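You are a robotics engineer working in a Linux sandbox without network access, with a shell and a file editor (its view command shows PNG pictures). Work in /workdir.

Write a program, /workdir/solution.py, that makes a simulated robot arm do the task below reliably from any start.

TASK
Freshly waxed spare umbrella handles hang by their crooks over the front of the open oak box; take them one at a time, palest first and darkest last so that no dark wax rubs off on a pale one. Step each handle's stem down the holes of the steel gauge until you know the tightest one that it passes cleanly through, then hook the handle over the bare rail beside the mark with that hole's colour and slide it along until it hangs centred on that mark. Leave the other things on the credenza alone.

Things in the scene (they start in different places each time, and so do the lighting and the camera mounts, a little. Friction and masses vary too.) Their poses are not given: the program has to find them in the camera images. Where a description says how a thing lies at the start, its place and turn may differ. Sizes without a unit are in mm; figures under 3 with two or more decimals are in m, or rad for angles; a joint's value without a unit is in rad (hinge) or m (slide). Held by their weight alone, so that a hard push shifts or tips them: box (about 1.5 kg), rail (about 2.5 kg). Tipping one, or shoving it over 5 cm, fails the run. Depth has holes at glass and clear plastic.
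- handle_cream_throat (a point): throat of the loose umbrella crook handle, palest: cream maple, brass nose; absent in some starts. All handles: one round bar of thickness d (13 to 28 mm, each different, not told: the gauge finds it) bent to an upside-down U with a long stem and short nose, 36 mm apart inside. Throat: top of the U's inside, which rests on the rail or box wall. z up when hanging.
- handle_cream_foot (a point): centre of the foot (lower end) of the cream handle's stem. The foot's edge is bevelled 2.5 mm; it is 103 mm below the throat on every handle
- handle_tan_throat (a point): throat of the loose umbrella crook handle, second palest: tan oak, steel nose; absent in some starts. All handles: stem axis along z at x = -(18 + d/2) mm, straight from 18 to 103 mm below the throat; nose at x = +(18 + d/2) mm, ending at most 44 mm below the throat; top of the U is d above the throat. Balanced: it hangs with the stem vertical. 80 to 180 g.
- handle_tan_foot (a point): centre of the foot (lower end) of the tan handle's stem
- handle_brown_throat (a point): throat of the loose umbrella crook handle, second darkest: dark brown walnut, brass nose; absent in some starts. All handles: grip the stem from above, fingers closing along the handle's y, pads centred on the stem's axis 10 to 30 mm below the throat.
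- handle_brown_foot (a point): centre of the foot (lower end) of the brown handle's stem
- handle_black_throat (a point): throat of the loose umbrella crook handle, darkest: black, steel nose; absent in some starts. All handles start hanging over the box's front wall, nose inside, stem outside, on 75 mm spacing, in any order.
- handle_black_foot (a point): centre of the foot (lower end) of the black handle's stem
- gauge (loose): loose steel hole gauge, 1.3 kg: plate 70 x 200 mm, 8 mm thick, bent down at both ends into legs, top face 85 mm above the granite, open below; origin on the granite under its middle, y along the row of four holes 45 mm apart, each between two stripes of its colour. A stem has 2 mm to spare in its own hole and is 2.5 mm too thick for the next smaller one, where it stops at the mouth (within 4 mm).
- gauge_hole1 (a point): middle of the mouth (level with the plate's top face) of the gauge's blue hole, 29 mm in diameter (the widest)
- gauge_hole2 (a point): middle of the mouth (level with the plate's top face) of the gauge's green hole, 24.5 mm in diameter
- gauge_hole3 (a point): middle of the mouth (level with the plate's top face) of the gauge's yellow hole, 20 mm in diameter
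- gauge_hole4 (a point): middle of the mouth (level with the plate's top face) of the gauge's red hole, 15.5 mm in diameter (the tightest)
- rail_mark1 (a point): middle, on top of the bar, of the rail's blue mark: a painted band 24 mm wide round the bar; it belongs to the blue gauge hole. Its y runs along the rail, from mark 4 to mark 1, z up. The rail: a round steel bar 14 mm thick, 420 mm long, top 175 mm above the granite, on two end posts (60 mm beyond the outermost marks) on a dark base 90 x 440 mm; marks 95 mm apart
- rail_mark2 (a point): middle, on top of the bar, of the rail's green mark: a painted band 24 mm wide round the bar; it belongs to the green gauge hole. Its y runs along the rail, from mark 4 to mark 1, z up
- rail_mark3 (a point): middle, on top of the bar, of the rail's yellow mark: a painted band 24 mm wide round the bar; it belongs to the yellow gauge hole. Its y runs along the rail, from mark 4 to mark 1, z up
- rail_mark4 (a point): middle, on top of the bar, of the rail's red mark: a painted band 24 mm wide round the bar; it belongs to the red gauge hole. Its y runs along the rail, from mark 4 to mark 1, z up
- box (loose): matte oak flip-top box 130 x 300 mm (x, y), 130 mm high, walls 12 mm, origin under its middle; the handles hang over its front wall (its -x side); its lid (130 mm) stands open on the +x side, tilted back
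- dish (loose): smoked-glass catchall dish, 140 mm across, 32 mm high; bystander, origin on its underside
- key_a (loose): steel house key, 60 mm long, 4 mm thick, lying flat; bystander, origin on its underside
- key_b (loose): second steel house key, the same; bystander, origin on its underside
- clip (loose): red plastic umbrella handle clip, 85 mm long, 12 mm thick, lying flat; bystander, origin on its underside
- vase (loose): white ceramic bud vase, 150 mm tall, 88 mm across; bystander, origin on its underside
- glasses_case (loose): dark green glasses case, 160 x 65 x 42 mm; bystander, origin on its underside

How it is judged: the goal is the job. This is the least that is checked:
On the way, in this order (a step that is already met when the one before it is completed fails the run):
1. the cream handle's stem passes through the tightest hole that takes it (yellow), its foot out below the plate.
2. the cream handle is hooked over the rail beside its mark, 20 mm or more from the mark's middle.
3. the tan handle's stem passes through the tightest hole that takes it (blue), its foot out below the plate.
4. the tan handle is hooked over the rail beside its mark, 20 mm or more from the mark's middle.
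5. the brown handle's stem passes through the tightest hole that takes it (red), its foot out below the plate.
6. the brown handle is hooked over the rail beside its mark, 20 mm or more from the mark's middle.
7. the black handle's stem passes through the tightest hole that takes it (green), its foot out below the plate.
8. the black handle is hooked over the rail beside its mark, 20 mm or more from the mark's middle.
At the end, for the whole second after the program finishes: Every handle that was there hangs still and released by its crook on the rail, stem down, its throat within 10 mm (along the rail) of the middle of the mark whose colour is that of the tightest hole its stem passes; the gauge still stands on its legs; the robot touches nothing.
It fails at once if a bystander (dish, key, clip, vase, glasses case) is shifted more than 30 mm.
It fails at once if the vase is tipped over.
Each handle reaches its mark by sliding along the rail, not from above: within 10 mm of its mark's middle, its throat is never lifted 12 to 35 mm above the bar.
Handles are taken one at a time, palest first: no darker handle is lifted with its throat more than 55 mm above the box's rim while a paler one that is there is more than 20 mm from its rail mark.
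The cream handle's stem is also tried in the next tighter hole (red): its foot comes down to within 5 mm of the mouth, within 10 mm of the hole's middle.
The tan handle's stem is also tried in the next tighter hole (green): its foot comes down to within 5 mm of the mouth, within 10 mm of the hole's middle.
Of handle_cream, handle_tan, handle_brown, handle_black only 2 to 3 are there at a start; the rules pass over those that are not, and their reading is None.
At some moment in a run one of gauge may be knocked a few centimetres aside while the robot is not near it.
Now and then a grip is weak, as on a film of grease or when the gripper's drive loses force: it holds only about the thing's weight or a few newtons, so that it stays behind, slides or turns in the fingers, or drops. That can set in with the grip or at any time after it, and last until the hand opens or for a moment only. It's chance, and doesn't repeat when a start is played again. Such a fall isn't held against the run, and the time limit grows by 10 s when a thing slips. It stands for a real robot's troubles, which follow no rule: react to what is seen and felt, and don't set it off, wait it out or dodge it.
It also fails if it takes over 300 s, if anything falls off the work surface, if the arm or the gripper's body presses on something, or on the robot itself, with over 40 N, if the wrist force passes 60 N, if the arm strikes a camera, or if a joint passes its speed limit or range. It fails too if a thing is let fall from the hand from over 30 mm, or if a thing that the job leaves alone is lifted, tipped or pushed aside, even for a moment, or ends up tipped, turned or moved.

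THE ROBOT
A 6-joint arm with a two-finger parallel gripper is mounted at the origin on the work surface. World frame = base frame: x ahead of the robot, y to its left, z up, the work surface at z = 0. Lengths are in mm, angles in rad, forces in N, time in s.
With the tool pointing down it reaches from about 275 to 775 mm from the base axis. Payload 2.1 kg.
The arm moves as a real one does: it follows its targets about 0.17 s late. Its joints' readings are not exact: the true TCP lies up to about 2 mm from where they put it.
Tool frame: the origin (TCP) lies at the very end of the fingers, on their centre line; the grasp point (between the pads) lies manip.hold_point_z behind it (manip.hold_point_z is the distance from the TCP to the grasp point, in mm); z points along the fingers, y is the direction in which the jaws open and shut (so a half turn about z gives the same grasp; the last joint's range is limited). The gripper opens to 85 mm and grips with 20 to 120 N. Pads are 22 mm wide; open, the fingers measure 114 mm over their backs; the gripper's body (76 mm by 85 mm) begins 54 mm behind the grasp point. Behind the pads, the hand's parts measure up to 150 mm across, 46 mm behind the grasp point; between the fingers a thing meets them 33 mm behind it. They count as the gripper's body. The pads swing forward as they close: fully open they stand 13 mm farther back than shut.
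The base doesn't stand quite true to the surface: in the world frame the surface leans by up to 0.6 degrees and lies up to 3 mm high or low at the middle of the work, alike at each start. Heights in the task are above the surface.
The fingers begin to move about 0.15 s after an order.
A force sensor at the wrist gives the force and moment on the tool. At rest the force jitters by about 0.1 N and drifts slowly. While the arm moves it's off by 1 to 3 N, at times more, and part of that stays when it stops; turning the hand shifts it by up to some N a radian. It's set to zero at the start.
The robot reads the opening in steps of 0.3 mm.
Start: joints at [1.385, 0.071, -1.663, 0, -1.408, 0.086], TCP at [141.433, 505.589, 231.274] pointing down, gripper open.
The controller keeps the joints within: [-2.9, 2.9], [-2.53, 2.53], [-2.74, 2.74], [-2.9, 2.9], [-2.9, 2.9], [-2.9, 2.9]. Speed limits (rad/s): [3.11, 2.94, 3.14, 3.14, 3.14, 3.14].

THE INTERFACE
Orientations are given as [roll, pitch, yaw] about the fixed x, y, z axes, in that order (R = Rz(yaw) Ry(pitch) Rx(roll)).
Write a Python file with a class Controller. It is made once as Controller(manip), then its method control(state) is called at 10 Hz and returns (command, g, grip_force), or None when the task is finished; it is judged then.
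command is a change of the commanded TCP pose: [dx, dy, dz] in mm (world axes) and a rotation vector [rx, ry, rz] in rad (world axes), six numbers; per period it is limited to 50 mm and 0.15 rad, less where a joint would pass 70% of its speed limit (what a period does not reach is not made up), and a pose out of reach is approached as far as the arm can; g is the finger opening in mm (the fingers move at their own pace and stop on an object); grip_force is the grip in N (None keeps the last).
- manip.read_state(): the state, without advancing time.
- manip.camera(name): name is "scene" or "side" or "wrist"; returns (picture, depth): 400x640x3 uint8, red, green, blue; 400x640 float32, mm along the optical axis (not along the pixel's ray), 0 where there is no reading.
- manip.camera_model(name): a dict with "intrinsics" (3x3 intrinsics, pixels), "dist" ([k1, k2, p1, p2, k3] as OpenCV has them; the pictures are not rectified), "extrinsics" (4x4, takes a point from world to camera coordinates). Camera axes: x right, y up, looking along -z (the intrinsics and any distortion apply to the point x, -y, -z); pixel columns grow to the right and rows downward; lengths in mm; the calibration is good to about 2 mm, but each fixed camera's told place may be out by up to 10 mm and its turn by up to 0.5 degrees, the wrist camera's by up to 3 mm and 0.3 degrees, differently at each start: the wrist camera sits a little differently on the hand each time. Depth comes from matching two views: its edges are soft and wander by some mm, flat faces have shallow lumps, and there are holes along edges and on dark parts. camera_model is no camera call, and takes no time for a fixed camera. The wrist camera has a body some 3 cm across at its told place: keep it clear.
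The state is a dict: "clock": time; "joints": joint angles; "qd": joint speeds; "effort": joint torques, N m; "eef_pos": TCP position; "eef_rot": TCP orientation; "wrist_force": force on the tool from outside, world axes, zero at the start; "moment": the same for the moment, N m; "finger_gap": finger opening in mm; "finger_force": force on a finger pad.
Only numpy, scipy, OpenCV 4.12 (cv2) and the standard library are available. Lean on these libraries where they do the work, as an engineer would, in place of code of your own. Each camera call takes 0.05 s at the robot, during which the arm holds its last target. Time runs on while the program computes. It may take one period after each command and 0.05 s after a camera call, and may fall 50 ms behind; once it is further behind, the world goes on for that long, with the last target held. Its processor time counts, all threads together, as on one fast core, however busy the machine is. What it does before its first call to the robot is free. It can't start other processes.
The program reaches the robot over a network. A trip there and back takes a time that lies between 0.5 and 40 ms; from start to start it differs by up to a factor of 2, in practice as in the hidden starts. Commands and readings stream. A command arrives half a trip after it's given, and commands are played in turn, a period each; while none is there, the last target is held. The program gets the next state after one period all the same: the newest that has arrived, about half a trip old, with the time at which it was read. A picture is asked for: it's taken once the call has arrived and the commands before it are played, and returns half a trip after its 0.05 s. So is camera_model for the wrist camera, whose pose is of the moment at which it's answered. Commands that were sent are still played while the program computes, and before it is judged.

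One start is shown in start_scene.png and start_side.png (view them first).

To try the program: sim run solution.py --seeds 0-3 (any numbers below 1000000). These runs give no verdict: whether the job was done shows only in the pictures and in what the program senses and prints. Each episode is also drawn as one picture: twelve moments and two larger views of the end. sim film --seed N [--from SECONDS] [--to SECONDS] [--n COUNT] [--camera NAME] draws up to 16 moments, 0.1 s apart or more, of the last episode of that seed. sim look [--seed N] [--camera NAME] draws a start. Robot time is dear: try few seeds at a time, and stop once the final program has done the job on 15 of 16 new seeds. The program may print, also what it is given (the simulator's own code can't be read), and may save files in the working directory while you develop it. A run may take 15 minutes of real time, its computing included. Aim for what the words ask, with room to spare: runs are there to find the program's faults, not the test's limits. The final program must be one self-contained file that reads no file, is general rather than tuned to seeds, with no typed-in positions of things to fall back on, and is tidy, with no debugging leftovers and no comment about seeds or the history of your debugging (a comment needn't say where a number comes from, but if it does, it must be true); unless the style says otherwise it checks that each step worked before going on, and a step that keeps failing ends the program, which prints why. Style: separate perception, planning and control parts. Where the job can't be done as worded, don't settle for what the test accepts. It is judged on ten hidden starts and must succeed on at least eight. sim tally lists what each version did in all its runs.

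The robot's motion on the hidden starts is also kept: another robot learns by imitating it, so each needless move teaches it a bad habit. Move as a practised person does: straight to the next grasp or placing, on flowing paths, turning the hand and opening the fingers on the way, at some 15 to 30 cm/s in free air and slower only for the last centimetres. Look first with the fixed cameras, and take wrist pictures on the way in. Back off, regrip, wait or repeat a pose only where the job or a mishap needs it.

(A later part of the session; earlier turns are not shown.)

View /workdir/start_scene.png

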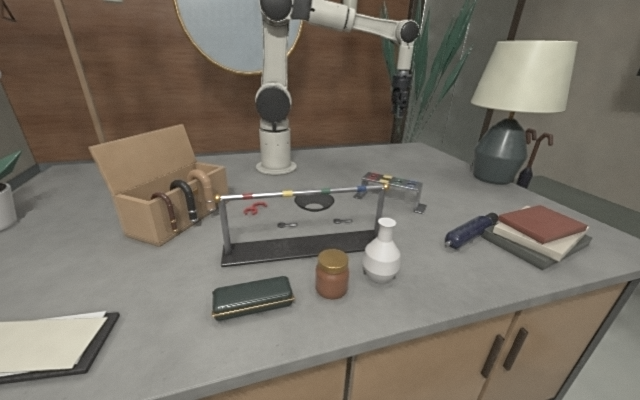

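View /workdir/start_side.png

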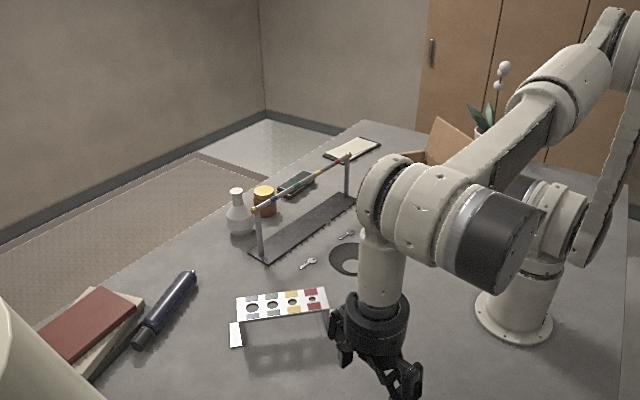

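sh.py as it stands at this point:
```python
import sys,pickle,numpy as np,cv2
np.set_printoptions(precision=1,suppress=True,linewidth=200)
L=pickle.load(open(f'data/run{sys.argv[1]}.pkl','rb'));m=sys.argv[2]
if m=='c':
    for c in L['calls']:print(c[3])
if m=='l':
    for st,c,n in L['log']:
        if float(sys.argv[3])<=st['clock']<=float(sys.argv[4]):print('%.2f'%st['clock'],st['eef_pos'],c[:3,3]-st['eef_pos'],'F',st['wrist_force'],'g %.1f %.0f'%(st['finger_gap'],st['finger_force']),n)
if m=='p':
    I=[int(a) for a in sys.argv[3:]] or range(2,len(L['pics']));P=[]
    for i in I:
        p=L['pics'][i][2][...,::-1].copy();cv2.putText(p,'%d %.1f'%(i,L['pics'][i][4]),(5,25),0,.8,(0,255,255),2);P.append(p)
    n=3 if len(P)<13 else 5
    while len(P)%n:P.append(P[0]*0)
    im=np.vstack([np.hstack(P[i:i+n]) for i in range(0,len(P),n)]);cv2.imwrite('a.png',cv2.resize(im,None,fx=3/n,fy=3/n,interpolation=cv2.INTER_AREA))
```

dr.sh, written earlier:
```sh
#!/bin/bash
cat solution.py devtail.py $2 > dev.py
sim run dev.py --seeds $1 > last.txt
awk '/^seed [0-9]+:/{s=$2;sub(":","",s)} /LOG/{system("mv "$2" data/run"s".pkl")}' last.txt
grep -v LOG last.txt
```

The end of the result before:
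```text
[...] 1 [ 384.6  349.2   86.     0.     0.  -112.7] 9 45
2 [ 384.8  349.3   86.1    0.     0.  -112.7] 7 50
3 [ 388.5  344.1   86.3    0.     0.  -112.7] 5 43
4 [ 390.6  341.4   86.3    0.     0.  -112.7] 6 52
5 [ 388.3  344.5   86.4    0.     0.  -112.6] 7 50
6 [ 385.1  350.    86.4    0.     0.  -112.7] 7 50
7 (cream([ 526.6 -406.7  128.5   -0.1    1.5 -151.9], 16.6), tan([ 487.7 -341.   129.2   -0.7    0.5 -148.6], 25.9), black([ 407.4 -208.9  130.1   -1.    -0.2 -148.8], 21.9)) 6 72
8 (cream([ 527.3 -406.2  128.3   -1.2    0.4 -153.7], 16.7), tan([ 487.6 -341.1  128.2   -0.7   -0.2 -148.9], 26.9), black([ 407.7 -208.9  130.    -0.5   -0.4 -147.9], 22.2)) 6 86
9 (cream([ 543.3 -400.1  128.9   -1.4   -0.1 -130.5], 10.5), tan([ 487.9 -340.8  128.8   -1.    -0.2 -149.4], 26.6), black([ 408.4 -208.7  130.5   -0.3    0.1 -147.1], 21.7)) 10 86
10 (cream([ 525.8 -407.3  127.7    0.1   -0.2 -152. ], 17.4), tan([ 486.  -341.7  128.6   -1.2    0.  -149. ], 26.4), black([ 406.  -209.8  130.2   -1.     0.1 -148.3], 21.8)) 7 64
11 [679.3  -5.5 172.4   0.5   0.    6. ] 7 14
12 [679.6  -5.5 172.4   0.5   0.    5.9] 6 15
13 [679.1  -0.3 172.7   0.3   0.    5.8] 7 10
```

```bash
cd /workdir; time ./dr.sh 4; python3 sh.py 4 c; python3 sh.py 4 l 4 26; python3 sh.py 4 p
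```

View /workdir/a.png

```text
seed 4: ran (63.18 s, 0.09 s of it while the program computed)
  peaks (forces smoothed over 0.04 s; joint_speed as a share of its limit): {'wrist_N': 11.49, 'joint_speed': 0.26}
  printed:
    cream yellow True
    cream red False
    None
    tan blue True
    tan green False
    [-1.4 -0.4  1.7]
    black green True
    black yellow False
    None
seed 4 drawn, picture: /workdir/pics/film_10_4.png
1 run
0.0 #1 survey 39ms ([ 429.8 -335.6    0.     0.     0.  -147.9], [678.1  -7.8 175.    0.    0.    6.9], [382.4 345.5  85.    0.    0.   67.2], (209, 3))
3.6 #2 find_hanging 15ms ([ 487.6 -341.4  128.    -0.8   -0.2 -149.3], 26.8, [168.  133.  102.5])
3.6 #2 find_hanging 19ms ([ 407.2 -209.3  129.8   -0.7    1.  -147.7], 22.1, [80. 73. 66.])
3.6 #2 find_hanging 24ms ([ 526.9 -406.3  127.9    0.     0.5 -152.2], 16.9, [191. 173. 145.])
3.6 #2 find_handles 78ms (cream([ 526.9 -406.3  127.9    0.     0.5 -152.2], 16.9), tan([ 487.6 -341.4  128.    -0.8   -0.2 -149.3], 26.8), black([ 407.2 -209.3  129.8   -0.7    1.  -147.7], 22.1))
4.6 #3 find_hanging 27ms ([ 527.4 -406.3  127.5   -0.9    0.7 -153.1], 17.9, [204. 187. 157.])
6.6 #4 find_held 23ms [-25.3   0.3 -35.2 179.5  -0.  180. ]
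9.9 #5 find_held 17ms [-25.4   0.3 -35.2 179.4  -0.1 180. ]
9.9 #5 find_gauge 167ms [ 385.   349.8   86.3    0.     0.  -112.6]
11.1 #6 find_held 15ms [-25.4   0.2 -35.3 179.7  -0.1 180. ]
11.1 #6 find_gauge 51ms [ 385.   348.8   85.9    0.     0.  -112.6]
18.9 #7 find_held 18ms [-25.5   0.1 -35.3 179.7  -0.2 180. ]
18.9 #7 find_rail 11ms [680.   -6.3 172.1   0.5   0.    5.8]
23.1 #8 find_hanging 20ms None
24.8 #9 find_hanging 18ms ([ 487.8 -341.   128.4   -0.9   -0.4 -149.4], 26.9, [162. 129. 101.])
26.7 #10 find_held 24ms [ -29.9    0.1  -35.4  179.5    0.2 -180. ]
29.5 #11 find_held 16ms [-30.    0.2 -35.5 179.3   0.1 180. ]
29.5 #11 find_gauge 51ms [ 385.   350.5   86.4    0.     0.  -112.7]
30.4 #12 find_held 15ms [ -29.9    0.2  -35.5  179.5    0.2 -180. ]
30.4 #12 find_gauge 47ms [ 384.5  350.1   86.6    0.     0.  -112.6]
37.8 #13 find_held 22ms [ -29.9    0.3  -35.4  179.3    0.2 -180. ]
37.8 #13 find_rail 11ms [678.7  -5.2 172.1   0.4  -0.    5.9]
42.3 #14 find_hanging 27ms ([ 662.8  136.   174.8   -0.7    8.2 -176.1], 26.8, [113.  90.  71.])
44.3 #15 find_hanging 19ms ([ 406.7 -210.   129.1   -0.8   -0.3 -148.1], 22.2, [78. 71. 65.])
46.2 #16 find_held 28ms [-27.1   0.2 -36.2 179.5   0.3 180. ]
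48.7 #17 find_held 16ms [-27.2   0.2 -36.1 179.3   0.3 180. ]
48.7 #17 find_gauge 51ms [ 385.   349.9   86.2    0.     0.  -112.7]
49.7 #18 find_held 16ms [ -27.1    0.1  -36.1  179.7    0.3 -180. ]
49.7 #18 find_gauge 59ms [ 385.   349.3   86.1    0.     0.  -112.6]
57.2 #19 find_held 16ms [ -27.1    0.2  -36.   179.6    0.4 -180. ]
57.2 #19 find_rail 15ms [678.5  -5.4 172.2   0.5  -0.    5.9]
61.5 #20 find_hanging 24ms None
4.08 [ 476.8 -311.1  231.9] [ 41.2 -47.  -17.8] F [-0.3  0.7 -1.7] g 40.9 0 pick/follow
4.18 [ 492.2 -328.2  225.8] [ 40.6 -46.2 -17.9] F [ 0.  -2.1  0. ] g 40.9 0 pick/follow
4.28 [ 508.3 -345.9  219.7] [ 35.3 -40.4 -19.3] F [ 1.2  0.5 -3.4] g 40.9 0 pick/follow
4.38 [ 523.5 -362.8  213.4] [ 25.6 -29.6 -22.1] F [ 0.1  0.3 -0.2] g 40.9 0 pick/follow
4.48 [ 536.2 -377.   205.7] [ 14.3 -16.9 -24.9] F [ 0.5  0.4 -1.1] g 40.9 0 pick/follow
4.58 [ 544.2 -386.3  196.6] [  6.4  -7.6 -26.6] F [ 0.6  1.5 -1. ] g 40.9 0 pick/follow
4.74 [ 549.1 -392.   183.3] [  1.8  -1.9 -23.9] F [0.7 0.5 0. ] g 40.9 0 pick/follow
4.84 [ 551.  -393.4  177.8] [  0.2  -0.4 -28.8] F [1.  0.9 2. ] g 40.9 0 pick/follow
4.94 [ 551.3 -393.6  168.2] [  0.1  -0.2 -29.6] F [-0.5  0.8  0. ] g 40.9 0 pick/follow
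5.04 [ 551.3 -393.5  156.9] [  0.2  -0.2 -28.6] F [ 0.6  1.  -0.4] g 40.9 0 pick/follow
5.14 [ 551.4 -393.6  145.8] [  0.1  -0.2 -27.9] F [ 0.4  2.  -0.3] g 40.9 0 pick/follow
5.24 [ 551.5 -393.7  135.2] [ -0.   -0.1 -27.6] F [ 1.3  0.7 -1. ] g 40.9 0 pick/follow
5.34 [ 551.6 -393.7  124.8] [ -0.1  -0.1 -25.8] F [-0.7  0.2 -0.1] g 40.9 0 pick/arrive
5.44 [ 551.6 -393.7  114.5] [ -0.1  -0.1 -20.7] F [-0.9  0.7 -0.2] g 40.9 0 pick/arrive
5.54 [ 551.5 -393.6  105. ] [  0.1  -0.2 -12.9] F [ 0.1  0.3 -1.4] g 40.9 0 pick/arrive
5.64 [ 551.3 -393.5   97.9] [ 0.2 -0.2 -5.8] F [ 0.6  1.6 -0.1] g 40.9 0 pick/set_fingers
5.74 [ 551.4 -393.5   94.1] [ 0.1 -0.2 -2. ] F [0.9 0.3 0.4] g 40.9 0 pick/set_fingers
5.84 [ 551.5 -393.7   93. ] [-0.  -0.1 -0.9] F [ 0.2  0.8 -0.1] g 36.2 0 pick/set_fingers
5.94 [ 551.7 -393.7   92.9] [-0.2 -0.  -0.8] F [0.1 0.9 0.2] g 21.4 0 pick/set_fingers
6.04 [ 551.7 -393.8   92.9] [-0.2  0.  -0.8] F [0.1 0.8 2.9] g 16.4 78 pick/set_fingers
6.14 [ 551.7 -393.8   92.9] [-0.2  0.   1.7] F [-0.1  0.8  2.6] g 16.4 78 pick/follow
6.24 [ 551.7 -393.8   92.9] [-0.2  0.   9.2] F [-0.1  0.9  2.6] g 16.4 78 pick/follow
6.34 [ 551.4 -393.5   93. ] [ 0.2 -0.2 21.6] F [0.4 0.2 0.2] g 16.4 78 pick/follow
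6.44 [ 550.4 -392.9   96.4] [ 1.1 -0.9 33.2] F [-0.1  0.6 -2.9] g 16.4 78 pick/follow
6.54 [ 550.8 -393.1  106.5] [ 0.7 -0.6 40. ] F [ 1.5  1.2 -2. ] g 16.4 78 gauge/carry/follow
6.70 [ 552.1 -393.9  126.9] [-0.6  0.2 40.3] F [ 0.9 -0.1 -1.7] g 16.4 78 gauge/carry/follow
6.80 [ 551.3 -393.5  138.1] [ 0.2 -0.3 53.5] F [-0.6  2.  -3.1] g 16.4 78 gauge/carry/follow
6.90 [ 551.4 -393.5  155.2] [-0.2  1.3 61.2] F [ 1.4  1.5 -1.7] g 16.4 78 gauge/carry/follow
7.00 [ 551.6 -393.6  177.1] [-1.9  8.9 57.9] F [ 1.5  0.2 -1.3] g 16.4 78 gauge/carry/follow
7.10 [ 551.6 -392.9  200.9] [-5.2 24.2 44.1] F [-0.4 -0.2 -1.8] g 16.4 78 gauge/carry/follow
7.20 [ 550.8 -388.7  221.9] [-9.1 43.  25.9] F [-0.3 -0.6 -0.9] g 16.4 78 gauge/carry/follow
7.30 [ 548.8 -377.7  236.7] [-12.4  57.8  11. ] F [ 2.4 -0.7  0.5] g 16.4 78 gauge/carry/follow
7.40 [ 545.1 -359.1  244.7] [-13.9  65.1   2.9] F [ 0.2 -0.4 -0.6] g 16.4 78 gauge/carry/follow
7.50 [ 540.3 -335.5  247.9] [-14.4  67.2  -1.1] F [-0.7 -0.3 -0.3] g 16.4 78 gauge/carry/follow
7.60 [ 535.3 -310.1  249.1] [-14.6  67.5  -3.6] F [0.7 1.3 0.9] g 16.4 78 gauge/carry/follow
7.70 [ 530.1 -284.3  249.1] [-14.8  67.5  -5.4] F [ 2.   1.  -0.5] g 16.4 78 gauge/carry/follow
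7.80 [ 524.9 -258.5  248.3] [-14.8  67.4  -6.5] F [ 2.  -0.1 -2.1] g 16.4 78 gauge/carry/follow
7.90 [ 519.6 -232.7  246.8] [-14.8  67.3  -6.9] F [ 1.8  2.3 -0.9] g 16.4 78 gauge/carry/follow
8.00 [ 514.3 -207.   245. ] [-14.7  67.3  -7. ] F [-0.5  3.  -1.2] g 16.4 78 gauge/carry/follow
8.10 [ 509.1 -181.2  243.1] [-14.7  67.3  -7. ] F [-0.2 -1.3 -2.7] g 16.4 78 gauge/carry/follow
8.20 [ 503.8 -155.5  241.1] [-14.7  67.3  -6.9] F [ 0.6 -1.4 -1.9] g 16.4 78 gauge/carry/follow
8.30 [ 498.5 -129.8  239.2] [-14.7  67.3  -6.9] F [ 0.9  1.9 -0.1] g 16.4 78 gauge/carry/follow
8.40 [ 493.3 -104.1  237.3] [-14.7  67.3  -6.9] F [-1.9  0.8 -2.2] g 16.4 78 gauge/carry/follow
8.50 [488.  -78.3 235.3] [-14.7  67.3  -6.9] F [-2.8  0.5 -1.9] g 16.4 78 gauge/carry/follow
8.60 [482.7 -52.6 233.4] [-14.7  67.3  -6.8] F [-0.8 -0.5 -3.1] g 16.4 78 gauge/carry/follow
8.70 [477.5 -26.9 231.5] [-14.7  67.3  -6.8] F [ 0.6  0.7 -1.6] g 16.4 78 gauge/carry/follow
8.80 [472.2  -1.2 229.6] [-14.6  67.3  -6.8] F [ 1.9  1.  -0.9] g 16.4 78 gauge/carry/follow
8.90 [466.9  24.5 227.7] [-14.6  67.3  -6.8] F [ 1.1  2.5 -1.4] g 16.4 78 gauge/carry/follow
9.00 [461.7  50.2 225.8] [-14.6  67.4  -6.8] F [ 1.1  0.2 -2.2] g 16.4 78 gauge/carry/follow
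9.10 [456.4  75.9 223.8] [-14.6  67.4  -6.8] F [ 1.1 -0.3  0.6] g 16.4 78 gauge/carry/follow
9.20 [451.2 101.6 222.2] [-14.6  67.4  -7. ] F [-0.8  1.4  0.1] g 16.4 78 gauge/carry/follow
9.30 [445.7 127.2 220.4] [-14.4  67.5  -7.1] F [ 1.5  0.8 -1.2] g 16.4 78 gauge/carry/follow
9.40 [440.  152.8 218.1] [-14.   67.7  -6.7] F [-0.5  1.3 -1.4] g 16.4 78 gauge/carry/follow
9.50 [434.8 178.5 216.2] [-14.   67.7  -6.8] F [ 0.4 -0.2 -1.5] g 16.4 78 gauge/carry/follow
9.60 [429.5 204.1 214.4] [-14.   67.8  -6.8] F [ 0.1  0.8 -0.6] g 16.4 78 gauge/carry/follow
9.70 [424.3 229.8 212.5] [-14.   67.9  -6.8] F [-0.4 -0.2 -0.1] g 16.4 78 gauge/carry/follow
9.80 [419.  255.5 210.6] [-14.5  64.4  -7.2] F [ 1.  -1.8  0.3] g 16.4 78 gauge/follow
10.05 [409.8 296.3 206.2] [-12.3  38.9  -5.9] F [-1.5 -0.5 -1.9] g 16.4 78 gauge/follow
10.15 [408.  307.9 206.1] [-18.6  35.6  -9.6] F [-0.4 -0.1 -0.8] g 16.4 78 gauge/follow
10.25 [402.5 323.9 203.5] [-21.7  24.5 -11.1] F [ 1.3  2.5 -1.4] g 16.4 78 gauge/follow
10.35 [394.9 336.2 199.5] [-22.   16.7 -11.9] F [ 0.2  1.4 -3.1] g 16.4 78 gauge/follow
10.45 [387.1 344.3 196.1] [-20.   11.9 -14.8] F [ 0.3  1.4 -1.6] g 16.4 78 gauge/follow
10.55 [379.  349.6 191.5] [-14.8   8.2 -16.9] F [-0.7  0.7 -1.2] g 16.4 78 gauge/arrive
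10.65 [372.4 353.7 186.4] [ -8.9   4.5 -16.6] F [-0.7 -0.1 -1.4] g 16.4 78 gauge/arrive
10.75 [367.8 356.4 180.7] [ -4.3   1.8 -12.6] F [ 0.  -0.5 -2.3] g 16.4 78 gauge/arrive
10.85 [365.5 357.7 175.3] [-2.   0.5 -7.3] F [ 0.1  1.3 -1.5] g 16.4 78 gauge/arrive
10.95 [364.5 357.9 171.2] [-1.   0.3 -3.1] F [ 0.8  1.  -1.2] g 16.4 78 gauge/arrive
11.05 [364.2 358.  169.3] [-0.7  0.1 -2. ] F [ 0.1  1.2 -0.9] g 16.4 78 gauge/try_hole/follow
11.22 [364.  358.2 168.7] [-0.5 -0.6 -3.6] F [ 0.2  0.7 -0.8] g 16.4 78 gauge/try_hole/follow
11.32 [363.8 358.3 168.1] [-0.3 -1.  -6.2] F [ 0.   0.8 -1.3] g 16.4 78 gauge/try_hole/follow
11.42 [363.5 358.4 166.6] [ 0.  -1.2 -7.7] F [-0.2  1.  -1.1] g 16.4 78 gauge/try_hole/arrive
11.52 [363.3 358.1 164. ] [ 0.2 -0.9 -6.8] F [ 0.4  1.2 -1.8] g 16.4 78 gauge/try_hole/arrive
11.62 [363.3 357.6 161. ] [ 0.1 -0.5 -4.4] F [-0.2  0.9 -1.6] g 16.4 78 gauge/try_hole/arrive
11.72 [363.4 357.4 158.7] [ 0.1 -0.2 -2. ] F [ 0.7  1.2 -1.6] g 16.4 78 gauge/try_hole/arrive
11.82 [363.4 357.3 157.4] [ 0.  -0.2 -1.5] F [ 0.7  0.6 -1.4] g 16.4 78 gauge/try_hole
11.92 [363.5 357.4 157. ] [-0.  -0.2 -1.8] F [ 0.4  0.7 -0.9] g 16.4 78 gauge/try_hole
12.02 [363.6 357.4 156.7] [-0.1 -0.3 -2.1] F [ 0.6  0.6 -0.8] g 16.4 78 gauge/try_hole
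12.12 [363.6 357.4 156. ] [-0.1 -0.2 -2.2] F [ 0.7  0.7 -1.2] g 16.4 78 gauge/try_hole
12.22 [363.5 357.4 155.2] [-0.1 -0.2 -2.1] F [ 0.5  1.1 -1.3] g 16.4 78 gauge/try_hole
12.32 [363.5 357.4 154.5] [-0.1 -0.2 -2.1] F [ 0.2  1.2 -1. ] g 16.4 78 gauge/try_hole
12.42 [363.5 357.4 153.8] [-0.1 -0.2 -2.1] F [ 0.2  0.8 -1.1] g 16.4 78 gauge/try_hole
12.52 [363.5 357.4 153.1] [-0.1 -0.2 -2.1] F [ 0.5  0.8 -1.3] g 16.4 78 gauge/try_hole
12.62 [363.5 357.4 152.4] [-0.1 -0.2 -2.1] F [ 0.4  1.2 -1. ] g 16.4 78 gauge/try_hole
12.72 [363.5 357.4 151.7] [-0.1 -0.2 -2.1] F [-0.   1.1 -0.9] g 16.4 78 gauge/try_hole
12.82 [363.5 357.4 151. ] [-0.1 -0.2 -2.1] F [ 0.6  0.9 -0.9] g 16.4 78 gauge/try_hole
12.92 [363.5 357.4 150.3] [-0.1 -0.2 -2.1] F [-0.   0.6 -1. ] g 16.4 78 gauge/try_hole
13.02 [363.5 357.4 149.6] [-0.1 -0.2 -4.4] F [ 0.1  1.2 -0.8] g 16.4 78 gauge/try_hole
13.12 [363.6 357.4 148.9] [-0.1 -0.2 -6.6] F [ 0.2  0.7 -1.1] g 16.4 78 gauge/try_hole
13.22 [363.6 357.5 147.1] [-0.1 -0.3 -7.8] F [ 0.3  1.3 -1.2] g 16.4 78 gauge/try_hole
13.32 [363.5 357.4 144.2] [-0.1 -0.2 -8. ] F [-0.2  1.4 -0.1] g 16.4 78 gauge/try_hole
13.42 [363.5 357.3 141.2] [-0.  -0.1 -8. ] F [ 0.1  1.5 -1. ] g 16.4 78 gauge/try_hole
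13.52 [363.5 357.3 138.3] [-0.  -0.2 -8. ] F [ 0.4  0.5 -0.9] g 16.4 78 gauge/try_hole
13.62 [363.5 357.4 135.3] [-0.  -0.2 -3.9] F [-0.1  1.4 -1.4] g 16.4 78 gauge/follow
13.72 [363.5 357.3 132.5] [ 0.  -0.1  2.4] F [-0.   0.9 -1.5] g 16.4 78 gauge/follow
13.82 [363.3 357.2 131.5] [0.1 0.  9.1] F [ 0.3  0.7 -1.4] g 16.4 78 gauge/follow
13.92 [363.2 357.  132.3] [ 0.3  0.2 15.2] F [ 1.7  1.7 -2.2] g 16.4 78 gauge/follow
14.02 [363.2 357.  136.8] [ 0.2  0.1 17.6] F [ 0.4  1.5 -0.5] g 16.4 78 gauge/follow
14.12 [363.4 357.2 143.4] [ 0.1  0.  17.9] F [ 1.1  1.5 -1.9] g 16.4 78 gauge/follow
14.22 [363.5 357.3 150.4] [-1.7  0.6 16.4] F [ 0.3  0.8 -1.6] g 16.4 78 gauge/try_hole/follow
14.32 [363.6 357.4 157.3] [-6.9  2.6 12.2] F [ 0.   1.  -1.9] g 16.4 78 gauge/try_hole/follow
14.42 [362.9 357.5 163.3] [-14.8   6.1   6.2] F [ 1.3  0.4 -0.8] g 16.4 78 gauge/try_hole/follow
14.52 [359.8 359.  167.5] [-21.8   8.8   0.4] F [ 0.7 -0.2 -0. ] g 16.4 78 gauge/try_hole/follow
14.62 [353.5 362.2 169.6] [-24.2   9.2  -3.6] F [0.7 0.7 0.2] g 16.4 78 gauge/try_hole/follow
14.72 [344.  365.6 169. ] [-20.1   8.   -6. ] F [ 0.5  1.5 -2.2] g 16.4 78 gauge/try_hole/follow
14.82 [334.7 369.4 167.4] [-12.7   5.   -7.7] F [-0.1 -0.1 -1.6] g 16.4 78 gauge/try_hole/arrive
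14.92 [327.7 372.4 165.1] [-5.8  2.  -7.7] F [ 0.9  0.7 -1.7] g 16.4 78 gauge/try_hole/arrive
15.02 [323.9 374.  162.1] [-1.9  0.5 -5.5] F [-0.   0.3 -1.9] g 16.4 78 gauge/try_hole/arrive
15.12 [322.6 374.5 159.8] [-0.6 -0.  -3.1] F [ 0.2  0.8 -1.4] g 16.4 78 gauge/try_hole/arrive
15.22 [322.4 374.5 158.2] [-0.4 -0.  -1.5] F [ 0.3  0.6 -1.5] g 16.4 78 gauge/try_hole/arrive
15.32 [322.3 374.5 157.3] [-0.4  0.  -1.4] F [ 0.8  0.6 -1.5] g 16.4 78 gauge/try_hole
15.42 [322.2 374.5 157.1] [-0.3 -0.1 -1.8] F [ 0.3  0.5 -0.9] g 16.4 78 gauge/try_hole
15.52 [322.2 374.6 156.7] [-0.2 -0.2 -2.1] F [ 0.1  0.4 -1.4] g 16.4 78 gauge/try_hole
15.62 [322.1 374.6 156. ] [-0.2 -0.2 -2.1] F [ 0.2  0.5 -1.2] g 16.4 78 gauge/try_hole
15.72 [322.  374.6 155.2] [-0.1 -0.2 -2.1] F [ 0.2  0.3 -0.9] g 16.4 78 gauge/try_hole
15.82 [322.  374.6 154.5] [-0.1 -0.2 -2.1] F [-0.1  0.7 -1.1] g 16.4 78 gauge/try_hole
15.92 [322.  374.7 153.8] [-0.1 -0.2 -2.1] F [ 0.6  0.5 -0.9] g 16.4 78 gauge/try_hole
16.02 [322.1 374.8 153.3] [-0.2 -0.3 -2.2] F [ 1.2 -0.1  0.4] g 16.4 78 gauge/try_hole
16.12 [322.2 374.8 152.8] [-0.3 -0.4 -0.6] F [ 2.5 -0.7  3.8] g 16.4 78 gauge/follow
16.22 [322.3 374.9 152.5] [-0.4 -0.4  3.1] F [ 1.6 -1.3  7.8] g 16.4 79 gauge/follow
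16.32 [322.3 374.9 152.5] [-0.4 -0.4  8.8] F [ 1.7 -1.4  7.7] g 16.4 79 gauge/follow
16.42 [322.  374.5 153.2] [ 2.5 -2.7 15.3] F [ 1.6  1.9 -0.4] g 16.4 78 hang/carry/follow
16.52 [321.4 373.8 156.9] [ 11.4 -10.4  18.8] F [-0.1  0.5 -1.6] g 16.4 78 hang/carry/follow
16.62 [322.8 373.  163.7] [ 24.3 -24.3  18.7] F [ 1.1 -0.1 -2.3] g 16.4 78 hang/carry/follow
16.72 [328.4 368.  171.2] [ 36.6 -37.5  17.1] F [ 0.   1.1 -2.7] g 16.4 78 hang/carry/follow
16.82 [339.4 357.2 178.3] [ 43.8 -45.4  15.4] F [-1.   1.5  0.4] g 16.4 78 hang/carry/follow
16.92 [354.8 341.8 184.8] [ 46.8 -48.7  14.3] F [ 1.1  0.6 -0.7] g 16.4 78 hang/carry/follow
17.02 [372.3 324.  190.7] [ 47.6 -49.7  13.8] F [ 2.7  0.7 -0.9] g 16.4 78 hang/carry/follow
17.12 [390.4 305.6 196.7] [ 47.7 -50.   13.2] F [-1.7 -0.1 -1.7] g 16.4 78 hang/carry/follow
17.22 [408.7 286.9 202.5] [ 47.7 -50.   12.8] F [0.3 0.6 0.2] g 16.4 78 hang/carry/follow
17.32 [426.9 268.2 207.8] [ 47.8 -50.   12.9] F [0.4 2.1 0.7] g 16.4 78 hang/carry/follow
17.42 [445.2 249.5 213.2] [ 47.9 -50.   12.9] F [ 0.3 -0.3 -0.7] g 16.4 78 hang/carry/follow
17.52 [463.4 230.8 218.6] [ 48.  -50.1  12.9] F [-0.8  1.9 -1.2] g 16.4 78 hang/carry/follow
17.62 [481.6 212.1 224. ] [ 48.  -50.1  12.8] F [ 0.3 -0.5 -0.7] g 16.4 78 hang/carry/follow
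17.72 [499.9 193.4 229.5] [ 48.1 -50.1  12.8] F [ 2.1  1.7 -1.3] g 16.4 78 hang/carry/follow
17.82 [518.2 174.6 234.9] [ 48.1 -50.   12.8] F [-0.5 -0.6 -0.1] g 16.4 78 hang/carry/follow
17.92 [536.5 155.9 240.3] [ 48.1 -50.   12.8] F [-0.5  1.6 -1.9] g 16.4 78 hang/carry/follow
18.02 [554.7 137.1 245.8] [ 48.1 -50.   12.7] F [ 0.9  1.6 -0.9] g 16.4 78 hang/carry/follow
18.12 [573.  118.4 251.2] [ 48.2 -50.   12.3] F [ 3.5  1.1 -0.8] g 16.4 78 hang/carry/follow
18.22 [591.3  99.6 256.6] [ 48.3 -50.1  10.6] F [ 0.6 -0.1 -2.9] g 16.4 78 hang/carry/follow
18.32 [609.6  80.9 261.9] [ 48.5 -50.3   7.3] F [-1.  -0.4 -3.3] g 16.4 78 hang/carry/follow
18.42 [628.1  62.  266.4] [ 48.7 -50.5   3.3] F [-1.  -1.2 -0.5] g 16.4 78 hang/carry/follow
18.52 [646.6  43.1 269.5] [ 45.8 -47.5   0.2] F [-0.2  0.2 -1.1] g 16.4 78 hang/arrive
18.62 [665.1  24.2 271. ] [ 36.7 -38.1  -1.3] F [ 0.1  1.8 -1.3] g 16.4 78 hang/arrive
18.72 [681.9   6.5 271. ] [ 23.  -23.7  -1.3] F [ 0.7  0.1 -1.5] g 16.4 78 hang/arrive
18.82 [694.3  -7.  269.9] [ 10.8 -10.   -4.6] F [ 0.3  0.3 -2.7] g 16.4 78 hang/follow
18.98 [703.2 -16.5 269. ] [  2.5  -0.2 -16.9] F [ 0.7 -0.1 -1. ] g 16.4 78 hang/follow
19.08 [704.3 -16.8 268. ] [  1.9   0.4 -38.2] F [ 0.4  0.3 -0.5] g 16.4 78 hang/follow
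19.18 [705.9 -16.7 260.9] [  0.7   0.5 -55.5] F [ 0.6  1.2 -0.3] g 16.4 78 hang/follow
19.28 [706.5 -16.5 243.6] [  0.1   0.3 -58.1] F [ 0.1  0.2 -1. ] g 16.4 78 hang/follow
19.38 [706.6 -16.3 221.4] [ -0.    0.1 -50.8] F [-0.1  1.  -0.7] g 16.4 78 hang/follow
19.48 [706.4 -16.3 199.8] [  0.2   0.1 -41.4] F [-0.2  0.4 -2.2] g 16.4 78 hang/follow
19.58 [706.2 -16.3 182. ] [  0.4   0.1 -33.4] F [-0.5  0.  -1.1] g 16.4 78 hang/arrive
19.68 [706.4 -16.3 167.8] [  0.2   0.1 -25.2] F [ 0.6 -0.  -0.5] g 16.4 78 hang/arrive
19.78 [706.5 -16.2 156.3] [  0.    0.  -15.7] F [-0.6  1.5 -2. ] g 16.4 78 hang/arrive
19.88 [706.5 -16.2 147.8] [ 0.1 -0.  -7.2] F [ 0.9  0.  -1.3] g 16.4 78 hang/arrive
19.98 [706.5 -16.1 143.3] [ 0.1 -0.1 -2.7] F [ 0.5  0.9 -1.5] g 16.4 78 hang/arrive
20.08 [706.7 -16.1 141.8] [-0.1 -0.1 -1.8] F [ 0.5  0.6 -1.6] g 16.4 78 hang
20.18 [706.8 -16.1 141.6] [-0.3 -0.1 -2.1] F [ 0.4  0.7 -1. ] g 16.4 78 hang
20.28 [706.8 -16.1 141.1] [-0.3 -0.1 -2.3] F [ 0.4  0.6 -0.8] g 16.4 78 hang
20.38 [706.7 -16.1 140.3] [-0.2 -0.1 -2.1] F [ 0.7  0.8 -1.5] g 16.4 78 hang
20.48 [706.7 -16.  139.6] [-0.1 -0.2 -2. ] F [ 0.5  0.5 -0.8] g 16.4 78 hang
20.58 [706.6 -16.  138.9] [-0.1 -0.2 -1.9] F [ 0.4  0.4 -1.1] g 16.4 78 hang
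20.68 [706.6 -16.  138.3] [-0.1 -0.2 -1.9] F [ 0.   0.5 -1. ] g 16.4 78 hang
20.78 [706.6 -16.  137.7] [-0.1 -0.2 -0.3] F [0.2 0.8 0.7] g 16.4 78 hang
20.88 [706.8 -16.  137.6] [-0.2 -0.9 -0.2] F [0.2 0.9 2.6] g 16.4 78 hang/follow
20.98 [706.8 -16.  137.6] [ 0.  -3.1 -0.2] F [0.3 0.8 2.9] g 16.4 78 hang/follow
21.08 [706.8 -16.  137.6] [ 0.4 -6.7 -0.2] F [0.3 1.6 2.5] g 16.4 78 hang/follow
21.18 [706.9 -17.  137.5] [  0.8 -10.   -0.2] F [0.9 2.3 3.6] g 16.4 78 hang/follow
21.28 [707.1 -20.  137.6] [  1.  -11.5  -0.2] F [1.  2.3 3. ] g 16.4 78 hang/follow
21.38 [707.5 -24.1 137.5] [  1.1 -11.7  -0.2] F [1.4 1.8 3.4] g 16.4 78 hang/follow
21.48 [707.9 -28.6 137.5] [  1.1 -11.6  -0.3] F [0.7 2.4 3.6] g 16.4 78 hang/follow
21.58 [708.3 -33.  137.5] [  1.1 -11.5  -0.3] F [-0.5  2.1  3.9] g 16.4 78 hang/follow
21.68 [708.8 -37.3 137.5] [  1.  -10.8  -0.3] F [0.9 2.4 3.7] g 16.4 78 hang/arrive
21.78 [709.2 -41.6 137.4] [ 0.8 -8.7 -0.3] F [0.7 2.  3.4] g 16.4 78 hang/arrive
21.88 [709.6 -45.5 137.4] [ 0.5 -5.5 -0.3] F [0.5 1.5 3.6] g 16.4 78 hang/arrive
21.98 [709.9 -48.5 137.4] [ 0.2 -2.5 -0.2] F [0.9 2.  4.5] g 16.4 78 hang/arrive
22.08 [710.1 -50.1 137.4] [ 0.  -1.  -0.2] F [1.1 2.1 4. ] g 16.4 78 hang/set_fingers
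22.18 [710.1 -50.6 137.4] [-0.  -0.5 -0.2] F [1.4 2.2 3.4] g 16.4 78 hang/set_fingers
22.28 [710.1 -50.6 137.3] [ 0.  -0.4 -0.1] F [ 0.6  1.1 -0.1] g 21.1 0 hang/set_fingers
22.38 [709.9 -50.7 137. ] [ 0.2 -0.3  0.1] F [1.  1.  0.4] g 35.8 0 hang/set_fingers
22.48 [709.9 -50.8 137. ] [ 0.2 -0.2  0.2] F [0.5 1.3 0.3] g 40.5 0 hang/set_fingers
22.58 [709.9 -50.8 137. ] [ 0.2 -0.2  3.2] F [0.5 1.  0.2] g 40.5 0 hang/follow
22.68 [709.9 -50.8 137. ] [ 0.2 -0.2 12.2] F [ 0.6  0.9 -0.1] g 40.5 0 hang/follow
22.78 [709.6 -50.8 138.1] [ 0.5 -0.2 26.1] F [-0.4  1.2 -0. ] g 40.5 0 hang/follow
22.88 [709.5 -50.8 143.8] [ 0.6 -0.2 38.4] F [ 0.8 -0.4 -0.1] g 40.5 0 hang/follow
22.98 [709.8 -50.8 155.8] [ 0.3 -0.2 44.4] F [-0.3 -0.3 -0.7] g 40.5 0 hang/follow
23.08 [710.3 -50.8 172.2] [-2.8 -3.8 42.6] F [-1.3  0.9 -0.4] g 40.5 0 pick/follow
23.25 [711.  -50.9 197.3] [-11.1 -14.4  25.6] F [0.4 1.4 0.9] g 40.5 0 pick/follow
23.35 [708.6 -52.8 206.5] [-21.5 -30.4  17.7] F [1.3 2.5 0. ] g 45.2 0 pick/follow
23.45 [704.2 -59.7 216.3] [-32.4 -45.    5.9] F [1.1 1.8 0.4] g 50.9 0 pick/follow
23.55 [694.6 -73.3 222.2] [-38.1 -52.9  -1.9] F [ 0.2  2.3 -0.7] g 50.9 0 pick/follow
23.65 [681.4 -92.1 223.5] [-40.3 -55.6  -5.2] F [ 0.1  0.7 -0.4] g 50.9 0 pick/follow
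23.75 [ 666.5 -113.1  222.9] [-40.8 -56.   -6.5] F [0.3 1.5 0.8] g 50.9 0 pick/follow
23.85 [ 651.3 -134.6  221.4] [-40.9 -56.   -7. ] F [1.8 0.5 1.2] g 50.9 0 pick/follow
23.95 [ 636.  -156.   219.5] [-40.9 -56.   -7.1] F [ 1.4 -1.  -1.4] g 50.9 0 pick/follow
24.05 [ 620.6 -177.5  217.6] [-40.8 -56.   -7. ] F [3.  2.5 1.1] g 50.9 0 pick/follow
24.15 [ 605.3 -198.9  215.6] [-40.8 -56.1  -7. ] F [ 2.1  1.5 -0.2] g 50.9 0 pick/follow
24.25 [ 589.9 -220.4  213.6] [-40.8 -56.1  -7. ] F [ 1.3  1.2 -1.4] g 50.9 0 pick/follow
24.35 [ 574.6 -241.8  211.6] [-40.2 -55.3  -7.4] F [ 2.1 -0.5 -1.7] g 50.9 0 pick/follow
24.45 [ 559.2 -263.3  209.6] [-36.4 -50.1  -9.7] F [ 1.2  0.6 -1.5] g 50.9 0 pick/follow
24.55 [ 544.3 -284.2  207.4] [-28.  -38.2 -15.1] F [-0.3  1.4 -0.6] g 50.9 0 pick/follow
24.65 [ 531.1 -302.7  204.1] [-16.7 -22.5 -22.3] F [ 0.2  1.7 -0.3] g 50.9 0 pick/follow
24.75 [ 521.6 -316.   198.4] [ -7.2  -9.1 -28.4] F [ 1.4  0.3 -0.8] g 50.9 0 pick/follow
24.91 [ 515.3 -324.2  186.4] [ -0.8  -0.9 -28.2] F [-0.6 -0.2 -0.4] g 50.9 0 pick/follow
25.01 [ 515.3 -324.7  177.6] [ -0.7  -0.2 -31.3] F [-0.4 -1.1  0.7] g 50.9 0 pick/follow
25.11 [ 515.  -324.5  166. ] [ -0.5  -0.3 -31.7] F [ 0.6 -0.8  0.3] g 50.9 0 pick/follow
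25.21 [ 514.9 -324.4  153.9] [ -0.3  -0.4 -31.5] F [0.9 2.  0.7] g 50.9 0 pick/follow
25.31 [ 514.8 -324.4  141.9] [ -0.3  -0.4 -31.5] F [ 0.   0.8 -0.1] g 50.9 0 pick/follow
25.41 [ 514.9 -324.4  130. ] [ -0.3  -0.4 -29.6] F [-0.1  1.6 -0.3] g 50.9 0 pick/arrive
25.51 [ 514.8 -324.5  118.1] [ -0.2  -0.4 -23.7] F [-0.7 -0.6 -0.2] g 50.9 0 pick/arrive
25.61 [ 514.6 -324.5  107.2] [ -0.   -0.4 -14.8] F [ 0.6  0.6 -0.5] g 50.9 0 pick/arrive
25.71 [ 514.4 -324.5   99.1] [ 0.1 -0.4 -6.6] F [ 0.7  0.7 -0.6] g 50.9 0 pick/set_fingers
25.81 [ 514.4 -324.5   94.7] [ 0.1 -0.3 -2.3] F [-0.   0.5  0.1] g 50.9 0 pick/set_fingers
25.91 [ 514.7 -324.6   93.5] [-0.1 -0.2 -1. ] F [0.5 0.6 0.3] g 46.2 0 pick/set_fingers

real	3m9.628s
user	0m0.062s
sys	0m0.031s
```

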